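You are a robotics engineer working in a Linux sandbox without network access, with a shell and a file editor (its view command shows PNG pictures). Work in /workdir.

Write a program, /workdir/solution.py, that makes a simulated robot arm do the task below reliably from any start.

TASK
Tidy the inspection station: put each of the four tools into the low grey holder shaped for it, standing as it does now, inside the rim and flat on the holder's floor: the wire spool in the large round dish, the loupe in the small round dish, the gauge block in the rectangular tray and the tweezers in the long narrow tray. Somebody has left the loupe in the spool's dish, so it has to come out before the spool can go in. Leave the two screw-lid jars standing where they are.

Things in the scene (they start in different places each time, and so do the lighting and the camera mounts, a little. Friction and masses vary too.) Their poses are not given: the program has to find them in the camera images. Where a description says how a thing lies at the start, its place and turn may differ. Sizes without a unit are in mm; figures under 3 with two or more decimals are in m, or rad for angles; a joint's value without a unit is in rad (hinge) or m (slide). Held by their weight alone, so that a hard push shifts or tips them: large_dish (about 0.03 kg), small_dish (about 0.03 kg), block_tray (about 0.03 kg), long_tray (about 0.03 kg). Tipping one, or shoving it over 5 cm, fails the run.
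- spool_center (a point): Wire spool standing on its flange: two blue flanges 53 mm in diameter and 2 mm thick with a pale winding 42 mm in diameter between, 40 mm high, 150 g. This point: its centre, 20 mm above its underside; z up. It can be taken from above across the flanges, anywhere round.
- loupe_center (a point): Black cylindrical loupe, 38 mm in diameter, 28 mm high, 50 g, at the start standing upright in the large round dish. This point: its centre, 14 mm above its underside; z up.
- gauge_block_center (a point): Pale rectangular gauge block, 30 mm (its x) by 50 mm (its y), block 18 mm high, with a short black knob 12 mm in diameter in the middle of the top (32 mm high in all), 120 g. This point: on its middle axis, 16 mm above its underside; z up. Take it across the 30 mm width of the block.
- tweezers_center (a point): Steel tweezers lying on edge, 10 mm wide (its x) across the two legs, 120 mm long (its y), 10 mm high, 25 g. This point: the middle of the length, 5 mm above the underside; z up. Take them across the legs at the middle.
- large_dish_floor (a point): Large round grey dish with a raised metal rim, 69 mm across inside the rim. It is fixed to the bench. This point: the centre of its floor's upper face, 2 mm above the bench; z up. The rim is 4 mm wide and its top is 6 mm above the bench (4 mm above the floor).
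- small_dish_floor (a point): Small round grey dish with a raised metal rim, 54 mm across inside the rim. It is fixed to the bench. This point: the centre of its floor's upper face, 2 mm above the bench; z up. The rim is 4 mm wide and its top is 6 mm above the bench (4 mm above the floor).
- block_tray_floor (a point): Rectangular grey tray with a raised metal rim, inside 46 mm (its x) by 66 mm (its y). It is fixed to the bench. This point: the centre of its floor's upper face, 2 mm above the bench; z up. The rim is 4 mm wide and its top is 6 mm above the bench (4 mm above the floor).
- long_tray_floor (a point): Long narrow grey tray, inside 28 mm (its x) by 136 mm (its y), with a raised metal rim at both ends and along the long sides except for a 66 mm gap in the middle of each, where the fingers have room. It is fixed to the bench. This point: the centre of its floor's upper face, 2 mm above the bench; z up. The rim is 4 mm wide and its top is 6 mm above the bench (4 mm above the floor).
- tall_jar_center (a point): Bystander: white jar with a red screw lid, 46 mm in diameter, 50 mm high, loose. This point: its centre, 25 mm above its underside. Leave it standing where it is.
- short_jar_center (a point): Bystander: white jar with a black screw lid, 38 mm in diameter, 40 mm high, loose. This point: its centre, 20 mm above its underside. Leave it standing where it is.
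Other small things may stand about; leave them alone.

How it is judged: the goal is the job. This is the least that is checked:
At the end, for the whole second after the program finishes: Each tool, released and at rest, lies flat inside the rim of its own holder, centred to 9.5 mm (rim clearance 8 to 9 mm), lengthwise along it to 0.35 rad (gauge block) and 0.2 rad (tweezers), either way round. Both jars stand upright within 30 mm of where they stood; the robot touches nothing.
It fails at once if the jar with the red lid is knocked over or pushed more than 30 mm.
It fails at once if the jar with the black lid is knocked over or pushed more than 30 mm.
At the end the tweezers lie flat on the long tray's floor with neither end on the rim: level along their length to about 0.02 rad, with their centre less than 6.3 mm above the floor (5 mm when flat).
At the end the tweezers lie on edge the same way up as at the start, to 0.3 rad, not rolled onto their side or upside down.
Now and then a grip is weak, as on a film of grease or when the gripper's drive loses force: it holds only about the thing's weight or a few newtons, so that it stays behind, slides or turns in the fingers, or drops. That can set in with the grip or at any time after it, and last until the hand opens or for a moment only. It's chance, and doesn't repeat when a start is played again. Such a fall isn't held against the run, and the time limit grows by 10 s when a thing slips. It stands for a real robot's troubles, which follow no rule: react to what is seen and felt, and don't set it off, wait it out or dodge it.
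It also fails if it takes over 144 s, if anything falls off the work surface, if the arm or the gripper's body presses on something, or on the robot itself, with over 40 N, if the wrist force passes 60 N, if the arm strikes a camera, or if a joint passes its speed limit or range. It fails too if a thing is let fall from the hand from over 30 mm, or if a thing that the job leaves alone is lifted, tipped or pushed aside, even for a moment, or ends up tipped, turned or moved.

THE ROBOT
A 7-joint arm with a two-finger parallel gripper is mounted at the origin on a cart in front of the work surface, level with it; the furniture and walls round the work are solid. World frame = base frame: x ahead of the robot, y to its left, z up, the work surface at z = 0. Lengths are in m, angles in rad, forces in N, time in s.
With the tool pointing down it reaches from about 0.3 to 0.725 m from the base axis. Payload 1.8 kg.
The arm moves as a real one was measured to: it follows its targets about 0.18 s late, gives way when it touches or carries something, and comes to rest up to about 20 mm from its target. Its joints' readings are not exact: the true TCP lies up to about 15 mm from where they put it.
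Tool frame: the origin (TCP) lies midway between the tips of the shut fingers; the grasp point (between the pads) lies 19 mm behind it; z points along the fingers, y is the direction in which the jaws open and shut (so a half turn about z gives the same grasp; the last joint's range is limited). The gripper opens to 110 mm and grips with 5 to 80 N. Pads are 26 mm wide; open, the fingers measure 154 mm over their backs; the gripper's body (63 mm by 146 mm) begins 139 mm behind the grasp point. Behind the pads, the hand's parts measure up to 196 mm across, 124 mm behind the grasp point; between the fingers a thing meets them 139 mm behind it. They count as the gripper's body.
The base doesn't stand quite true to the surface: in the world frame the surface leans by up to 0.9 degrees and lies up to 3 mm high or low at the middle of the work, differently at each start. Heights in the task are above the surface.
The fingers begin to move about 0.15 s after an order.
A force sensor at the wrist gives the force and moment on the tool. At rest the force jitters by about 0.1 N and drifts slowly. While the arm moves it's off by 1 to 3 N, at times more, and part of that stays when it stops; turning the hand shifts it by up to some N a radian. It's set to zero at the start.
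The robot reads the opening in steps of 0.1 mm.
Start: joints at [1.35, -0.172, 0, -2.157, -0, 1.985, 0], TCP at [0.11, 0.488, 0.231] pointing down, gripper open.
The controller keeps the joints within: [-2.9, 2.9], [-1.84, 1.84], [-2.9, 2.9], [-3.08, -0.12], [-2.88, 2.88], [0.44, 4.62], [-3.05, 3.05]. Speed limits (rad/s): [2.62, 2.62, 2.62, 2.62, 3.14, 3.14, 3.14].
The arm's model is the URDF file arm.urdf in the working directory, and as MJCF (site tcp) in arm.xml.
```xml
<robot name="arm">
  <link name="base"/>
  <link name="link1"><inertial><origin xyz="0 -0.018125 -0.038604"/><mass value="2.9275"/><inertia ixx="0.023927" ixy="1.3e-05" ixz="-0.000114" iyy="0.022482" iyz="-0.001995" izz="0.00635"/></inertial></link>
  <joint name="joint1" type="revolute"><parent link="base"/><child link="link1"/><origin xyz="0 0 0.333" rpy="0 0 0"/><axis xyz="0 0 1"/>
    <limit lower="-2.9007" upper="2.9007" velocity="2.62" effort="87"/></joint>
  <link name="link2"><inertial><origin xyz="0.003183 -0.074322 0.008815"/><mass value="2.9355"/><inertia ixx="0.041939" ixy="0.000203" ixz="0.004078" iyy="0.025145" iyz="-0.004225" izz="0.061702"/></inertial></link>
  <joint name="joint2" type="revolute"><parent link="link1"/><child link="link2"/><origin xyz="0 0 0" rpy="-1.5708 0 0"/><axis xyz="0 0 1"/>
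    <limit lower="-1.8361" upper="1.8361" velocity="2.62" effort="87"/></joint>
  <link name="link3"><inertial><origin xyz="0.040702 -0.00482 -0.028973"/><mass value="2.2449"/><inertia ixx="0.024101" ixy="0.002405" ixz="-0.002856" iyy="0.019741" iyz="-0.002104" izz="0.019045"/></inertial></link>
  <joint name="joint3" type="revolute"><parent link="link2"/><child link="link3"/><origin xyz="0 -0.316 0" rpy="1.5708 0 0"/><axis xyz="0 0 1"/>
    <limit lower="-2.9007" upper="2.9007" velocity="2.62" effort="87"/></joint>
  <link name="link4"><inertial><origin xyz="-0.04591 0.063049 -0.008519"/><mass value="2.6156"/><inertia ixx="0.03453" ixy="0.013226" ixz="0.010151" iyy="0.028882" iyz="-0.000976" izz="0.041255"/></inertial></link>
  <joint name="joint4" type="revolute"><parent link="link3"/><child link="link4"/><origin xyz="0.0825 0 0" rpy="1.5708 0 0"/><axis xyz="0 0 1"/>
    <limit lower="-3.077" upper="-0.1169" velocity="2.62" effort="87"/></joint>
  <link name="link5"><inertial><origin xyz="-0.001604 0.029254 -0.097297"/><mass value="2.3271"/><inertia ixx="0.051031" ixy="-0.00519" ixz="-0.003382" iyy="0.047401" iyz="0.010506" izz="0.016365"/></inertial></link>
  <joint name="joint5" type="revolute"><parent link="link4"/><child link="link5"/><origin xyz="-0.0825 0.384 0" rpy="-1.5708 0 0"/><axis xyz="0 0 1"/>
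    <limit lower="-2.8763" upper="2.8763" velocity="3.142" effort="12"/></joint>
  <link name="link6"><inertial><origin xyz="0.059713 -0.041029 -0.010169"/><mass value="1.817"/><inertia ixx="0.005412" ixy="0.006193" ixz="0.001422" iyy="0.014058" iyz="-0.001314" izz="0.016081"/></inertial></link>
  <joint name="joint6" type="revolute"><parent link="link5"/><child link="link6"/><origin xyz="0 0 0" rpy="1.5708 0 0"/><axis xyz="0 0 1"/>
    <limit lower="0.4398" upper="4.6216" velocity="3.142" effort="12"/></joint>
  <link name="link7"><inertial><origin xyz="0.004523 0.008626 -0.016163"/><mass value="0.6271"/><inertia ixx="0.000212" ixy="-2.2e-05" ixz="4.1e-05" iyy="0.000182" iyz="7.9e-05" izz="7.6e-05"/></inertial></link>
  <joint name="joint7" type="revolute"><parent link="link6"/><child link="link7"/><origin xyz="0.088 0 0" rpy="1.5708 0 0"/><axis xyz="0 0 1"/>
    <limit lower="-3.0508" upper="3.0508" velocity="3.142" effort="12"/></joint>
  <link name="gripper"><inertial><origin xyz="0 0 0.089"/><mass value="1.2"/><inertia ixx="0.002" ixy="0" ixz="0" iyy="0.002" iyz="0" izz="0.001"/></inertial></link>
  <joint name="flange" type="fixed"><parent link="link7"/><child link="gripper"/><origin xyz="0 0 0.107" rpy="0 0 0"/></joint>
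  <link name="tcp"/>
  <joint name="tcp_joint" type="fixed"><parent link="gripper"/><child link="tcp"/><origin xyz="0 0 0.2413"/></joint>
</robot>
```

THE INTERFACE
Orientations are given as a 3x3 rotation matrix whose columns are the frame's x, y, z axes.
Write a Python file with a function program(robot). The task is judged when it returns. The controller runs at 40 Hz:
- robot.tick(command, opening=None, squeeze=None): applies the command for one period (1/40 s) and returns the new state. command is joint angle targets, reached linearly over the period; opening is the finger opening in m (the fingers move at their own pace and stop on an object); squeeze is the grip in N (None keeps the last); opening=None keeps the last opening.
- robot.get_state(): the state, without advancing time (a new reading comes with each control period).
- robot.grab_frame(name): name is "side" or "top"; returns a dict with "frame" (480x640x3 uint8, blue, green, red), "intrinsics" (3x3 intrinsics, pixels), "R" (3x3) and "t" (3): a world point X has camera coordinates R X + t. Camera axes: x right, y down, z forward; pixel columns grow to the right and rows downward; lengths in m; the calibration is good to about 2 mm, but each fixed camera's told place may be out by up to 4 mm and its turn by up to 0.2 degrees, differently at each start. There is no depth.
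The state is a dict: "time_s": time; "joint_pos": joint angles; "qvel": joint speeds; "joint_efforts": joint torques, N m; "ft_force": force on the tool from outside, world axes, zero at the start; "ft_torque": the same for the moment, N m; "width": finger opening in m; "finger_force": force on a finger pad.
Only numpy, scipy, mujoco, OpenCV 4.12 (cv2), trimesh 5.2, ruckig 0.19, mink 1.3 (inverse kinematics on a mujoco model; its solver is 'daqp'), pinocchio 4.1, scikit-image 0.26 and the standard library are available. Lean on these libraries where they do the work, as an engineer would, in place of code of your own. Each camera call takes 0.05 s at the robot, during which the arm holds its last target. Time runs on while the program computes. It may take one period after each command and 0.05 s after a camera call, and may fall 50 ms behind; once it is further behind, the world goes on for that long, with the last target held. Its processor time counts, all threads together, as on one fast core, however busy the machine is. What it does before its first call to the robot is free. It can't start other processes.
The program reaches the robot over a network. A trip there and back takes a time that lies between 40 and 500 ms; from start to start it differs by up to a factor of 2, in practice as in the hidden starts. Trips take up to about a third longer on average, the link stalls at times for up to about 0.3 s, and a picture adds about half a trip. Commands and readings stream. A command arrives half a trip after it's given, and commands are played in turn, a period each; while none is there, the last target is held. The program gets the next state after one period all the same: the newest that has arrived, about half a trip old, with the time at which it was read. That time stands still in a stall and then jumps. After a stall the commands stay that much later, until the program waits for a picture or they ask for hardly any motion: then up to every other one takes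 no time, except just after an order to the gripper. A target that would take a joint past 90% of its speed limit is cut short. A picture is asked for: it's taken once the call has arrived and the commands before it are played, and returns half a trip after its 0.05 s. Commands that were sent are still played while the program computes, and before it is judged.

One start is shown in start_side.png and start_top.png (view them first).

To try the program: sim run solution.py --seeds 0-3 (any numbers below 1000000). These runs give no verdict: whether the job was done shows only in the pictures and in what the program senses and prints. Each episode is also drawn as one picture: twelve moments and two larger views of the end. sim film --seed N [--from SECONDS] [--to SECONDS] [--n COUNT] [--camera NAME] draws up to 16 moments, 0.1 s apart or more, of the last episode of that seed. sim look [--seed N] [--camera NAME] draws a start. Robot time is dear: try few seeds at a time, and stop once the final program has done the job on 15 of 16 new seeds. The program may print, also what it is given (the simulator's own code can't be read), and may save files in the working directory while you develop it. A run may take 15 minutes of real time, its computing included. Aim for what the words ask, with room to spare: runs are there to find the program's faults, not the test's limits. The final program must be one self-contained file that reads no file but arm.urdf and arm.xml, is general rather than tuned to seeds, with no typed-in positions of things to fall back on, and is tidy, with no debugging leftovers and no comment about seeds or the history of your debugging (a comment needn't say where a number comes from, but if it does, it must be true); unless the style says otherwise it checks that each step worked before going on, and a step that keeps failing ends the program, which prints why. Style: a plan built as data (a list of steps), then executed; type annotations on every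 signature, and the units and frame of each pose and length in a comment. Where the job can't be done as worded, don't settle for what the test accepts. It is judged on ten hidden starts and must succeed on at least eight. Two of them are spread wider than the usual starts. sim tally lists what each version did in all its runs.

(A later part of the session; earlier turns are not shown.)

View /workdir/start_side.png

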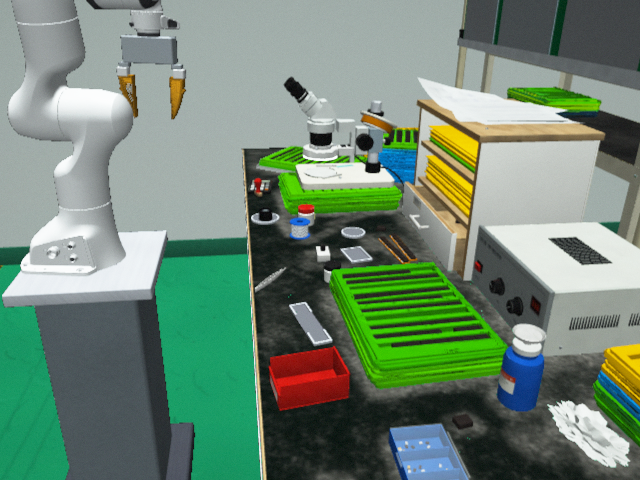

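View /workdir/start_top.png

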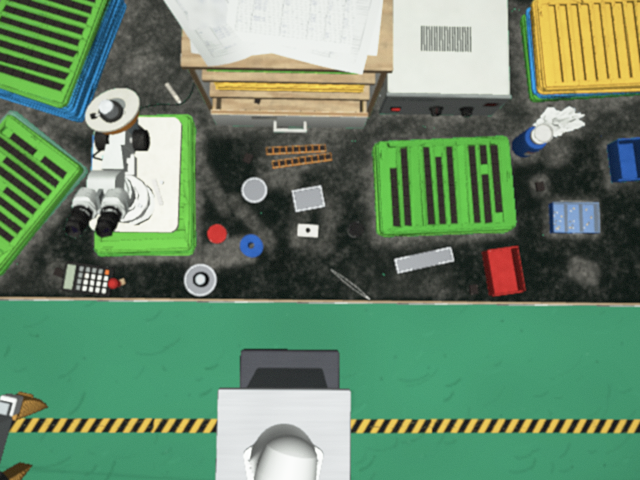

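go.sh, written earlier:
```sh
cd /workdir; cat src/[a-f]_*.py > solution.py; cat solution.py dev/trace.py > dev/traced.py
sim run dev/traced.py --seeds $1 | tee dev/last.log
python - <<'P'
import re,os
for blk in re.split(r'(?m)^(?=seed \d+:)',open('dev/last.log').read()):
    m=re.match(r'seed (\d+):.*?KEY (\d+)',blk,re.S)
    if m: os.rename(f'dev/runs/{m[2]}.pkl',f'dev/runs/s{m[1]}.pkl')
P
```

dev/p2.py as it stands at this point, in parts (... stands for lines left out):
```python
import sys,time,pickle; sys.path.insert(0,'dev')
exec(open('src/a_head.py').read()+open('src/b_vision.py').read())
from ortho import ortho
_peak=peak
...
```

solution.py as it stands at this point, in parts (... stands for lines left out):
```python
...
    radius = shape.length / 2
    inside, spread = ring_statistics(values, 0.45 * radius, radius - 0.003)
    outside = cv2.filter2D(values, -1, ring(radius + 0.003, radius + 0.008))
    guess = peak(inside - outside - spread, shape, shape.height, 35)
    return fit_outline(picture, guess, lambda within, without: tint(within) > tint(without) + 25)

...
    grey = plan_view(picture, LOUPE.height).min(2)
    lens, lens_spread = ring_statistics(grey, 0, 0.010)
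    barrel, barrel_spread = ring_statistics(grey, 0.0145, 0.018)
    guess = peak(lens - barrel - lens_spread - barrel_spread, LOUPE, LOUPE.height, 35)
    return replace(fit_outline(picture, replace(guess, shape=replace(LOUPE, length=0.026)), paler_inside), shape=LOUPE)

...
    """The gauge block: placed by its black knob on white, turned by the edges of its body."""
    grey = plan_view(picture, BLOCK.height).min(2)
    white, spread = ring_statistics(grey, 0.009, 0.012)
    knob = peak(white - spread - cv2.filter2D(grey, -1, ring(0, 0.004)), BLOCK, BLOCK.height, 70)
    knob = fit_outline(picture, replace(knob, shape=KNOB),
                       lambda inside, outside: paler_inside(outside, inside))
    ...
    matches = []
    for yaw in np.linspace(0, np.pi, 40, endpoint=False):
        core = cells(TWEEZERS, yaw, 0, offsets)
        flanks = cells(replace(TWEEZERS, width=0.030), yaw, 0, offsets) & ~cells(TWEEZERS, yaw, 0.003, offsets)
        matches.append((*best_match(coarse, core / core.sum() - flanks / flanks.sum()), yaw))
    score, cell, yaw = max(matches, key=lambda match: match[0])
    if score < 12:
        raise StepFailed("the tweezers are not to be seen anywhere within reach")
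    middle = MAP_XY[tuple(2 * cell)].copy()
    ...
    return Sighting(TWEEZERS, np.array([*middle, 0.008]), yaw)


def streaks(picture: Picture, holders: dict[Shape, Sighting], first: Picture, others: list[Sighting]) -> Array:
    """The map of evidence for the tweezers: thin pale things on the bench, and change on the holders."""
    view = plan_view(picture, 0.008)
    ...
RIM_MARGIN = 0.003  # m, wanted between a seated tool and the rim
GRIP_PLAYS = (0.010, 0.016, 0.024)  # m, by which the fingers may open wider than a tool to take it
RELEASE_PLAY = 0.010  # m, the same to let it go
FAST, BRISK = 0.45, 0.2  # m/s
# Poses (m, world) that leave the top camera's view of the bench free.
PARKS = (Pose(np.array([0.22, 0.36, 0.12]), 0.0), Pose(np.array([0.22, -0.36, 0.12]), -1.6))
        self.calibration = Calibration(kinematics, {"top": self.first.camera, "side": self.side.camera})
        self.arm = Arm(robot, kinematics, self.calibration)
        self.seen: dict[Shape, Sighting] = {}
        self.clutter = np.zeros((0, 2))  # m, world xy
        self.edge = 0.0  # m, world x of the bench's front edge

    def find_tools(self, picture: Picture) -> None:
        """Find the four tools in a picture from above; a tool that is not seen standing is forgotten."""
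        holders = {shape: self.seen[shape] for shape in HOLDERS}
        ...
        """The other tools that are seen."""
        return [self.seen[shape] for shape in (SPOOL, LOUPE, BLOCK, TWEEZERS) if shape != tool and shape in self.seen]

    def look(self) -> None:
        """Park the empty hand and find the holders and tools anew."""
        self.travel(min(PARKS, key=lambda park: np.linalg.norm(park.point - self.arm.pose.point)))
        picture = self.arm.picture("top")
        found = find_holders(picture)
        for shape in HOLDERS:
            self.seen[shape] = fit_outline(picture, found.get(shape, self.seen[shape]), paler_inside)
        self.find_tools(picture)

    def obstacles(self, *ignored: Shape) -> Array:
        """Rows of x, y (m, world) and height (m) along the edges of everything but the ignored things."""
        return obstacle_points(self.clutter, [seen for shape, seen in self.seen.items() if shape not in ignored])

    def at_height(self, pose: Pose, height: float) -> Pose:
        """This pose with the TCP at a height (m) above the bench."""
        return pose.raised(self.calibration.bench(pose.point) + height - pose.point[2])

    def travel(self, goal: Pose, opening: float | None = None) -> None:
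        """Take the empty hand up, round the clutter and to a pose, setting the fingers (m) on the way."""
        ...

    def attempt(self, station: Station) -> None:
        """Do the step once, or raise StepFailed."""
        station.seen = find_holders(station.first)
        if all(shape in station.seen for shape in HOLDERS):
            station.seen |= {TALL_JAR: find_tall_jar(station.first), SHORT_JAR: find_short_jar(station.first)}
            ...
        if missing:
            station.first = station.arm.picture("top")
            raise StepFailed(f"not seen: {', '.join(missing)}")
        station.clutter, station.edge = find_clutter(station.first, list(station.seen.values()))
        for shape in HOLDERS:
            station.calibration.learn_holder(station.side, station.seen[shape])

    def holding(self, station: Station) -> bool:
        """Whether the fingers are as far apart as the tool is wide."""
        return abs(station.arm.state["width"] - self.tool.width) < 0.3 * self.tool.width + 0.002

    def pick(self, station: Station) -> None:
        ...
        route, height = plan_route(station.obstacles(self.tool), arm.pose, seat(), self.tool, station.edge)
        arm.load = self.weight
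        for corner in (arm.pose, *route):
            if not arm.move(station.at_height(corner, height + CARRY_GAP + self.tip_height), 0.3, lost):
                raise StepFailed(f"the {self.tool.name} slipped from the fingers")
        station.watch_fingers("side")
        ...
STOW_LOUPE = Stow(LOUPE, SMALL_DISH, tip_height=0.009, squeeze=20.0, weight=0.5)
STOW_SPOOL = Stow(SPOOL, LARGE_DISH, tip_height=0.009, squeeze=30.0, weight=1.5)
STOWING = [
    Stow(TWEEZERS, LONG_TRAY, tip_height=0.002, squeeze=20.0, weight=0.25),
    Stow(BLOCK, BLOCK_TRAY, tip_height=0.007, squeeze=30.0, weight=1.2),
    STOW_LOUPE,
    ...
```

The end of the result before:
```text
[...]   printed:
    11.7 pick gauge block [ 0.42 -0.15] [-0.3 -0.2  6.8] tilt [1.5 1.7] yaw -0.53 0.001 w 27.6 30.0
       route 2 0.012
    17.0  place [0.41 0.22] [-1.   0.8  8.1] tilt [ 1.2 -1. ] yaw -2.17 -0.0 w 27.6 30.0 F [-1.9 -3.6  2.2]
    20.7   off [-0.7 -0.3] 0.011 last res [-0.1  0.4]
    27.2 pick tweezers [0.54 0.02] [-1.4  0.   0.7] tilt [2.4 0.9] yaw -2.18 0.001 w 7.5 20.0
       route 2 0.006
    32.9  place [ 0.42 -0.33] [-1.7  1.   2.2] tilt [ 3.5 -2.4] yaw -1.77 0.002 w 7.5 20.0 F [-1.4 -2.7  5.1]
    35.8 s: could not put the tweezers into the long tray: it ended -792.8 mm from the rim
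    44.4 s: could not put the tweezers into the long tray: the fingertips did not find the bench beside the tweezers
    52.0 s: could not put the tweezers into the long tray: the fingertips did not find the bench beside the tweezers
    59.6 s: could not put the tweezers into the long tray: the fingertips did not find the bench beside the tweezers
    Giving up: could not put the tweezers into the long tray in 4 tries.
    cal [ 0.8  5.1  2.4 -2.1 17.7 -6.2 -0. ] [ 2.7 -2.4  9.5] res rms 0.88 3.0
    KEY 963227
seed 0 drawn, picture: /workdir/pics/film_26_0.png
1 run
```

View /workdir/pics/film_26_0.png

```bash
cd /workdir; cat > dev/v1.py <<'E'
import sys,pickle; sys.path.insert(0,'.')
from solution import *
log,pics=pickle.load(open(f'dev/runs/s{sys.argv[1]}.pkl','rb'))
T=[(Picture(f['frame'].astype('f4'),Camera(f['intrinsics'],f['R'],f['t'])),s) for n,f,s in pics if n=='top']
first=T[0][0]; P=T[int(sys.argv[2])][0]; H=find_holders(P)
ev=streaks(P,H,first,[find_spool(P),find_loupe(P),find_block(P)])
a=plan_view(P,.008).astype('u1'); b=cv2.cvtColor(np.clip(ev*4,0,255).astype('u1'),cv2.COLOR_GRAY2BGR)
cv2.imwrite('/tmp/a.png',cv2.resize(np.vstack([a[::-1,::-1],b[::-1,::-1]]),None,fx=3,fy=3,interpolation=cv2.INTER_CUBIC))
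E
python dev/v1.py 0 6
```

View /tmp/a.png

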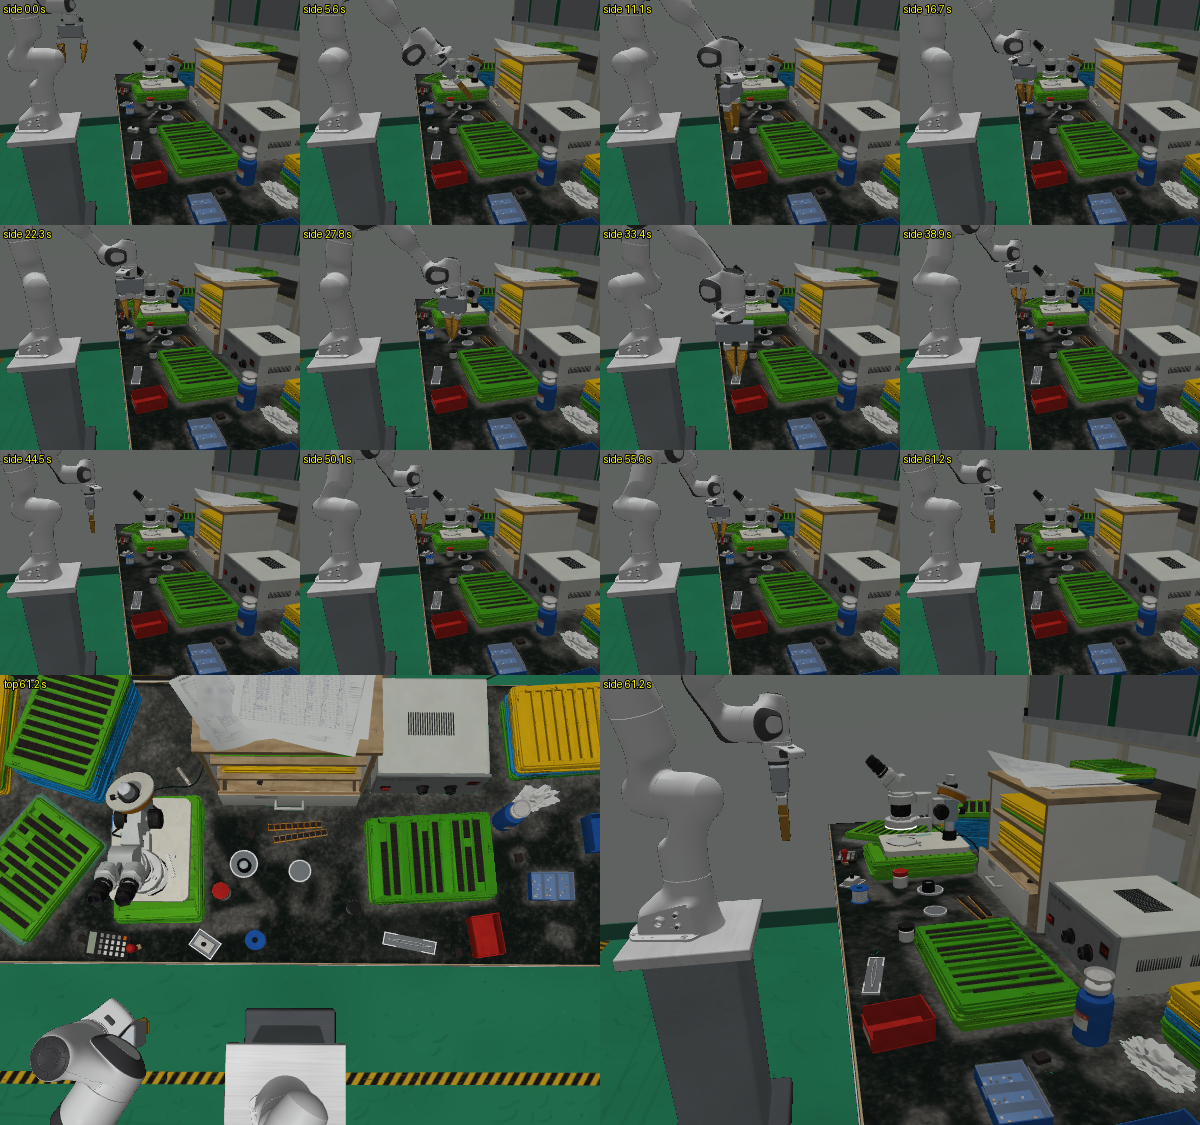

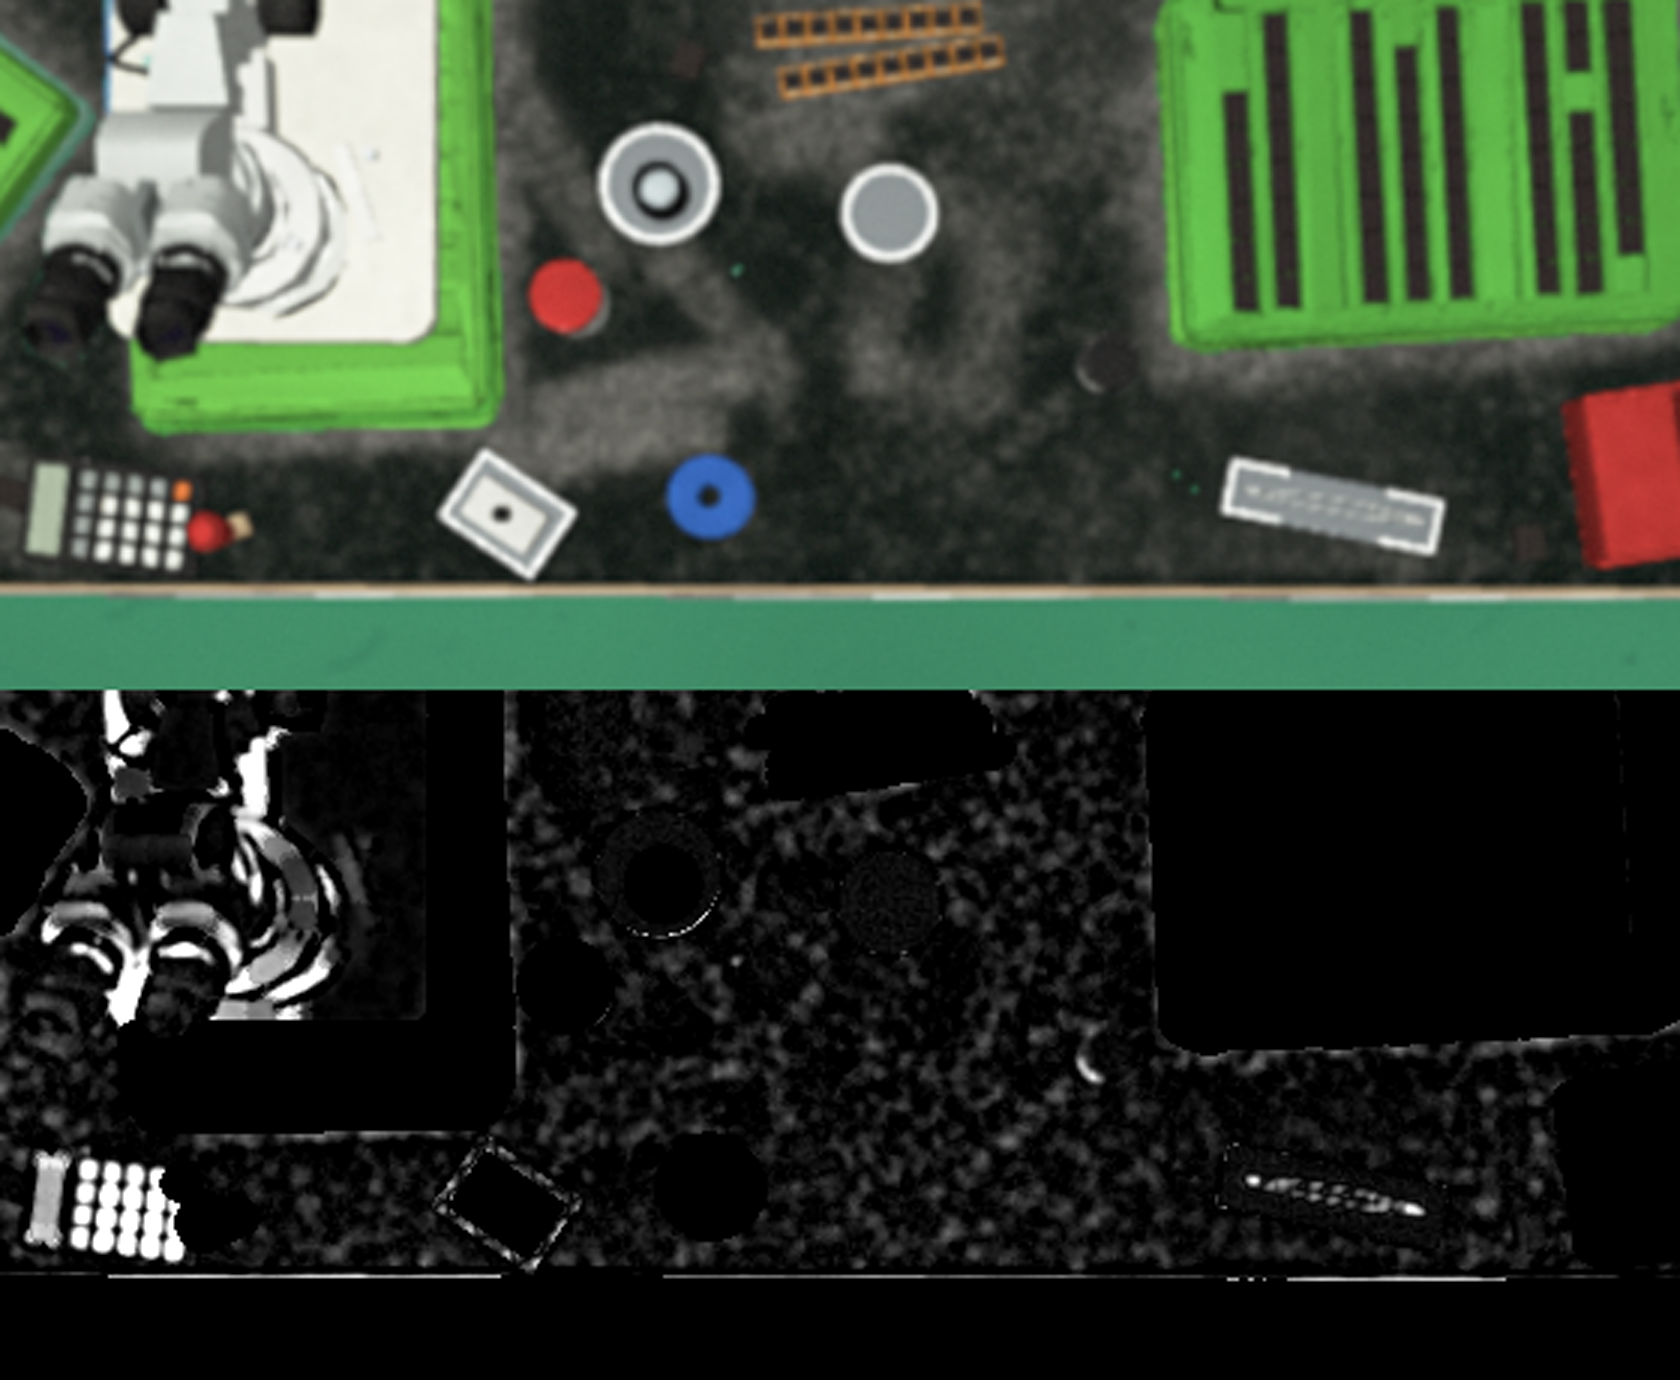

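```bash
cd /workdir; cat > dev/ed.py <<'E'
def sub(fn,*pairs):
    s=open(fn).read()
    for a,b in pairs:
        assert a in s,a
        s=s.replace(a,b)
    open(fn,'w').write(s)
def between(fn,a,b,new):
    s=open(fn).read(); i=s.index(a); j=s.index(b,i) if b else len(s); open(fn,'w').write(s[:i]+new+s[j:])
E
python - <<'E'
import sys; sys.path.insert(0,'dev')
from ed import *
between('src/b_vision.py','def streaks(',None,'''def streaks(picture: Picture, things: list[Sighting]) -> Array:
    """A map of evidence for the tweezers: thin pale things on the bench, away from these things."""
    view = plan_view(picture, 0.008)
    evidence = cv2.morphologyEx(view.min(2), cv2.MORPH_TOPHAT, disc(0.020))
    coloured = cv2.morphologyEx((np.ptp(view, axis=2) > 45).astype(np.uint8), cv2.MORPH_OPEN, disc(0.006))
    evidence[cv2.dilate(coloured, disc(0.016)) > 0] = 0
    for seen in things:
        evidence[footprint(seen, 0.004)] = 0
    return evidence


def new_streaks(picture: Picture, seen: dict[Shape, Sighting], first: Picture, first_seen: dict[Shape, Sighting]) -> Array:
    """The same where the tweezers first lay or the picture has changed, and any change on a holder's floor."""
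    change = np.abs(cv2.GaussianBlur(plan_view(picture, 0.008) - plan_view(first, 0.008), (0, 0), 0.6)).max(2)
    evidence = streaks(picture, [seen[shape] for shape in HOLDERS])
    evidence[(cv2.dilate(change, disc(0.006)) < 12) & ~footprint(first_seen[TWEEZERS], 0.006)] = 0
    for shape in HOLDERS:
        floor = footprint(seen[shape], -RIM_WIDTH - 0.002) & footprint(first_seen[shape], -RIM_WIDTH - 0.002)
        floor &= ~footprint(first_seen[LOUPE], 0.010)
        evidence[floor] = 4 * np.maximum(change[floor] - 2, 0)
    for shape in seen.keys() & {SPOOL, LOUPE, BLOCK}:
        evidence[footprint(seen[shape], 0.008)] = 0
    return evidence

''')
sub('src/b_vision.py',("shape, shape.height, 35)","shape, shape.height, 60)"),("LOUPE.height, 35)","LOUPE.height, 75)"),("BLOCK.height, 70)","BLOCK.height, 95)"),("replace(TWEEZERS, width=0.030)","replace(TWEEZERS, width=0.044)"))
between('src/f_job.py','    def find_tools','    def obstacles','''    def look(self) -> None:
        """Park the empty hand and find the holders and tools anew; a tool not seen standing is forgotten."""
        self.travel(min(PARKS, key=lambda park: np.linalg.norm(park.point - self.arm.pose.point)))
        picture = self.arm.picture("top")
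        found = find_holders(picture)
        for shape in HOLDERS:
            moved = shape in found and np.linalg.norm(found[shape].point - self.seen[shape].point) < 0.05
            self.seen[shape] = found[shape] if moved else fit_outline(picture, self.seen[shape], paler_inside)
        finders = {SPOOL: find_spool, LOUPE: find_loupe, BLOCK: find_block,
                   TWEEZERS: lambda view: find_tweezers(new_streaks(view, self.seen, self.first, self.first_seen))}
        for shape, finder in finders.items():
            try:
                self.seen[shape] = finder(picture)
            except StepFailed:
                self.seen.pop(shape, None)

''')
between('src/f_job.py','        station.seen = find_holders','        station.clutter, station.edge','''        if station.seen:
            station.first = station.arm.picture("top")
        station.seen = seen = find_holders(station.first)
        for shape in HOLDERS:
            if shape not in seen:
                raise StepFailed(f"the {shape.name} is not to be seen within reach")
        for finder in (find_tall_jar, find_short_jar, find_spool, find_loupe, find_block):
            found = finder(station.first)
            seen[found.shape] = found
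        seen[TWEEZERS] = find_tweezers(streaks(station.first, list(seen.values())))
        station.first_seen = dict(seen)
''')
sub('src/f_job.py',("        self.clutter = np","        self.first_seen: dict[Shape, Sighting] = {}\n        self.clutter = np"),
('self.tool.width) < 0.3 * self.tool.width + 0.002','(self.tool.width - PAD_GIVE)) < 0.0045'),("FAST, BRISK = 0.45, 0.2 ","PAD_GIVE = 0.0025  # m, by which the opening reads less than the width of a gripped tool\nFAST, BRISK, CARRYING = 0.45, 0.2, 0.15 "),("self.tip_height), 0.3, lost","self.tip_height), CARRYING, lost"),("tip_height=0.002","tip_height=0.003"))
E
cat src/[a-f]_*.py > solution.py
cat > dev/v2.py <<'E'
import sys,pickle; sys.path.insert(0,'.')
src=open('solution.py').read().replace("    if score < 12:","    print(round(score,1),end=' ')\n    if score < 12:"); exec(src)
mk=lambda f:Picture(f['frame'].astype('f4'),Camera(f['intrinsics'],f['R'],f['t']))
def survey(P):
    s=find_holders(P)
    for f in (find_tall_jar, find_short_jar, find_spool, find_loupe, find_block): x=f(P); s[x.shape]=x
    s[TWEEZERS]=find_tweezers(streaks(P,list(s.values()))); return s
if len(sys.argv)==1:
  for k in range(20):
    P=mk(pickle.load(open(f'dev/stills/{k}.pkl','rb'))['top'][0]); s=survey(P)
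    try: find_tweezers(streaks(P,list(s.values())))
    except StepFailed: pass
    print('|',end=' ')
ims=[]
for k in sys.argv[1:]:
    log,pics=pickle.load(open(f'dev/runs/s{k}.pkl','rb')); T=[mk(f) for n,f,s in pics if n=='top']; print('\nseed',k,end=': '); F=survey(T[0])
    for P in T[5:]:
        s=find_holders(P); print(f'[{len(s)}]',end=''); s=F|s
        for f in (find_spool, find_loupe, find_block):
            try: x=f(P); s[x.shape]=x
            except StepFailed as e: print('X',f.__name__,end=' ')
        ev=new_streaks(P,s,T[0],F)
        try: s[TWEEZERS]=find_tweezers(ev)
        except StepFailed: print('X',end=' ')
    row=[]
    for h,t in ((LONG_TRAY,TWEEZERS),(BLOCK_TRAY,BLOCK),(SMALL_DISH,LOUPE),(LARGE_DISH,SPOOL)):
        c=P.camera.project(s[h].point); W=71 if h==LONG_TRAY else 41
        im=cv2.resize(cv2.getRectSubPix(P.image,(W,41),tuple(map(float,c))),None,fx=5,fy=5,interpolation=cv2.INTER_CUBIC).clip(0,255).astype('u1')
        x=s[t]; p=x.shape.outline(12)[0]
        for u in P.camera.project(np.c_[p@turn(x.yaw).T+x.point[:2],np.full(12,x.point[2])]): cv2.circle(im,tuple(((u-c+[W/2,20.5])*5-.5).round().astype(int)),1,(255,0,255),-1)
        row.append(im)
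    cv2.putText(row[0],k,(3,18),0,.6,(0,255,255),2); ims.append(np.hstack(row))
if ims:
    if len(ims)%2: ims.append(ims[0]*0)
    cv2.imwrite('/tmp/a.png',np.vstack([np.hstack(ims[i:i+2]) for i in range(0,len(ims),2)]))
E
python dev/v2.py; python dev/v2.py 0; echo; bash dev/go.sh 1-3; python dev/v2.py 1 2 3
```

View /tmp/a.png

```text
32.3 15.9 | 30.1 17.4 | 29.6 17.1 | 25.0 15.8 | 30.0 16.4 | 32.6 16.3 | 29.7 17.7 | 29.2 17.2 | 30.1 16.2 | 27.6 16.6 | 25.0 16.4 | 29.7 15.9 | 31.6 16.1 | 32.9 17.3 | 30.2 16.4 | 25.5 16.4 | 31.3 16.4 | 32.7 16.4 | 29.1 16.3 | 31.3 16.2 | 
seed 0: 32.3 [4]33.9 [4]27.6 [4]24.9 [4]25.1 [4]24.8 
seed 1: ran (87.7 s, 1.93 s of it while the program computed)
  peaks (forces smoothed over 0.04 s; joint_speed as a share of its limit): {'wrist_N': 6.49, 'joint_speed': 0.63}
  printed:
       unseen side is_pale
    14.7 pick tweezers [ 0.58 -0.05] [-1.4  0.4  2.7] tilt [ 2.3 -0.1] yaw -2.83 0.0 w 7.4 20.0
       route 2 0.052
    21.9  place [0.4  0.27] [-1.7  1.1  4.5] tilt [ 0.3 -2.7] yaw -1.6 0.001 w 7.4 20.0 F [-1.9  1.9  1.6]
    25.1   off [1.1 1.4] 0.019 last res [-1. -0.]
    30.1 pick gauge block [ 0.46 -0.21] [-0.2 -0.9  6.9] tilt [1.6 2.8] yaw -0.51 0.0 w 27.7 29.9
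       route 1 0.006
    35.4  place [0.59 0.1 ] [-0.7 -0.5  8.9] tilt [2.4 0.3] yaw -1.53 0.001 w 27.7 30.0 F [-2.6  1.6  2.8]
    39.5   off [-0.4 -0.2] 0.015 last res [-0.1 -0.2]
    44.5 pick loupe [ 0.57 -0.14] [-1.4 -0.7 10.7] tilt [4.1 0.5] yaw -2.44 0.001 w 33.3 20.0
       route 2 0.042
    51.2  place [ 0.42 -0.38] [-1.5 -0.6 10.5] tilt [ 2.6 -0.7] yaw -2.44 0.001 w 33.3 20.1 F [-1.5  3.1  4.1]
    54.1   off [-1.4  4.6] 0.0 last res [-1.3  3. ]
    62.3 s: could not put the spool into the large dish: the fingers closed to 46 mm
    70.1 s: could not put the spool into the large dish: the fingers closed to 46 mm
    78.1 s: could not put the spool into the large dish: the fingers closed to 46 mm
    86.1 s: could not put the spool into the large dish: the fingers closed to 46 mm
    Giving up: could not put the spool into the large dish in 4 tries.
    cal [ 1.7  2.4  2.5 -3.6 18.7 -6.9  0. ] [  0.  -12.5  -0.7] res rms 0.66 2.9
    KEY 955105
seed 2: ran (71.71 s, 2.14 s of it while the program computed)
  peaks (forces smoothed over 0.04 s; joint_speed as a share of its limit): {'wrist_N': 7.16, 'joint_speed': 0.48}
  printed:
    13.7 pick tweezers [ 0.46 -0.25] [-0.2 -0.1  2.1] tilt [1.4 0.9] yaw -1.65 0.001 w 7.4 20.0
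       route 2 0.006
    19.2  place [ 0.54 -0.11] [-0.6  1.8  3.7] tilt [ 3.1 -4.9] yaw -1.5 0.001 w 7.4 20.0 F [-1.4  0.5  4. ]
    22.4   off [ 1.2 -1.3] 0.034 last res [0.6 0.5]
    27.3 pick loupe [0.54 0.11] [-0.3 -0.3  9.1] tilt [1.9 1.6] yaw -0.7 0.002 w 35.0 2.4
       route 1 0.012
    33.8  place [ 0.43 -0.38] [-1.1 -0.3  9.6] tilt [4.  1.9] yaw -0.7 0.0 w 33.4 20.0 F [-1.2  0.2  1.9]
    36.8   off [-0.8  3.4] 0.0 last res [-1.6 -1.5]
    44.9 s: could not put the spool into the large dish: the fingers closed to 46 mm
    52.8 s: could not put the spool into the large dish: the fingers closed to 46 mm
    57.5 pick spool [0.44 0.05] [-0.4 -0.6  8.6] tilt [0.6 0.9] yaw -0.87 -0.001 w 50.1 0.7
       route 1 0.006
    62.1 s: could not put the spool into the large dish: the spool slipped from the fingers
    70.0 s: could not put the spool into the large dish: the fingers closed to 46 mm
    Giving up: could not put the spool into the large dish in 4 tries.
    cal [ 2.1  3.1  3.1 -1.1 22.4 -8.3  0. ] [ 1.   4.2 10.4] res rms 0.73 1.9
    KEY 967882
seed 3: ran (70.96 s, 1.8 s of it while the program computed)
  peaks (forces smoothed over 0.04 s; joint_speed as a share of its limit): {'wrist_N': 8.02, 'joint_speed': 0.52}
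  printed:
       unseen side is_pale
    13.5 pick tweezers [ 0.47 -0.03] [-2.2 -1.4  3. ] tilt [1.9 0.9] yaw -0.14 0.001 w 7.4 20.0
       route 1 0.006
    17.6  place [ 0.58 -0.11] [-2.5 -0.   6.8] tilt [ 2.6 -0.2] yaw -1.3 0.001 w 7.4 20.0 F [-1.8 -0.3  5. ]
    20.8   off [-0.5 -0.2] 0.029 last res [-0.4  0.4]
    25.4 pick loupe [0.51 0.06] [-0.7 -0.8 10.5] tilt [2.5 1.7] yaw -1.57 0.001 w 33.6 19.9
       route 2 0.006
    31.0  place [ 0.46 -0.26] [-1.5  0.4  9.2] tilt [3.5 1.2] yaw -0.52 0.002 w 33.6 20.0 F [-0.8 -0.2  2.6]
    34.0   off [0.7 3.5] 0.0 last res [-0.5 -0.9]
    39.1 pick spool [0.4 0.2] [-0.4 -1.   8.2] tilt [2.1 2.1] yaw -1.75 0.0 w 50.4 0.4
       route 1 0.006
    43.9 s: could not put the spool into the large dish: the spool slipped from the fingers
    52.3 s: could not put the spool into the large dish: the fingers closed to 46 mm
    60.7 s: could not put the spool into the large dish: the fingers closed to 46 mm
    69.3 s: could not put the spool into the large dish: the fingers closed to 46 mm
    Giving up: could not put the spool into the large dish in 4 tries.
    cal [  1.8   1.5   2.7  -3.7  16.8 -11.7  -0. ] [-1.9  2.3  2.5] res rms 4.43 26.8
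    KEY 960501
seed 1 drawn, picture: /workdir/pics/film_29_1.png
seed 2 drawn, picture: /workdir/pics/film_29_2.png
seed 3 drawn, picture: /workdir/pics/film_29_3.png
3 run

seed 1: 30.1 [4]28.1 [4]27.8 [4]29.5 [4]28.1 [4]28.0 [4]28.0 [4]28.3 
seed 2: 29.6 [4]16.0 [4]16.1 [4]15.9 [4]16.1 [4]16.5 [4]16.1 
seed 3: 25.0 [4]28.7 [4]29.1 [4]30.8 [4]30.7 [4]30.7 [4]30.7
```

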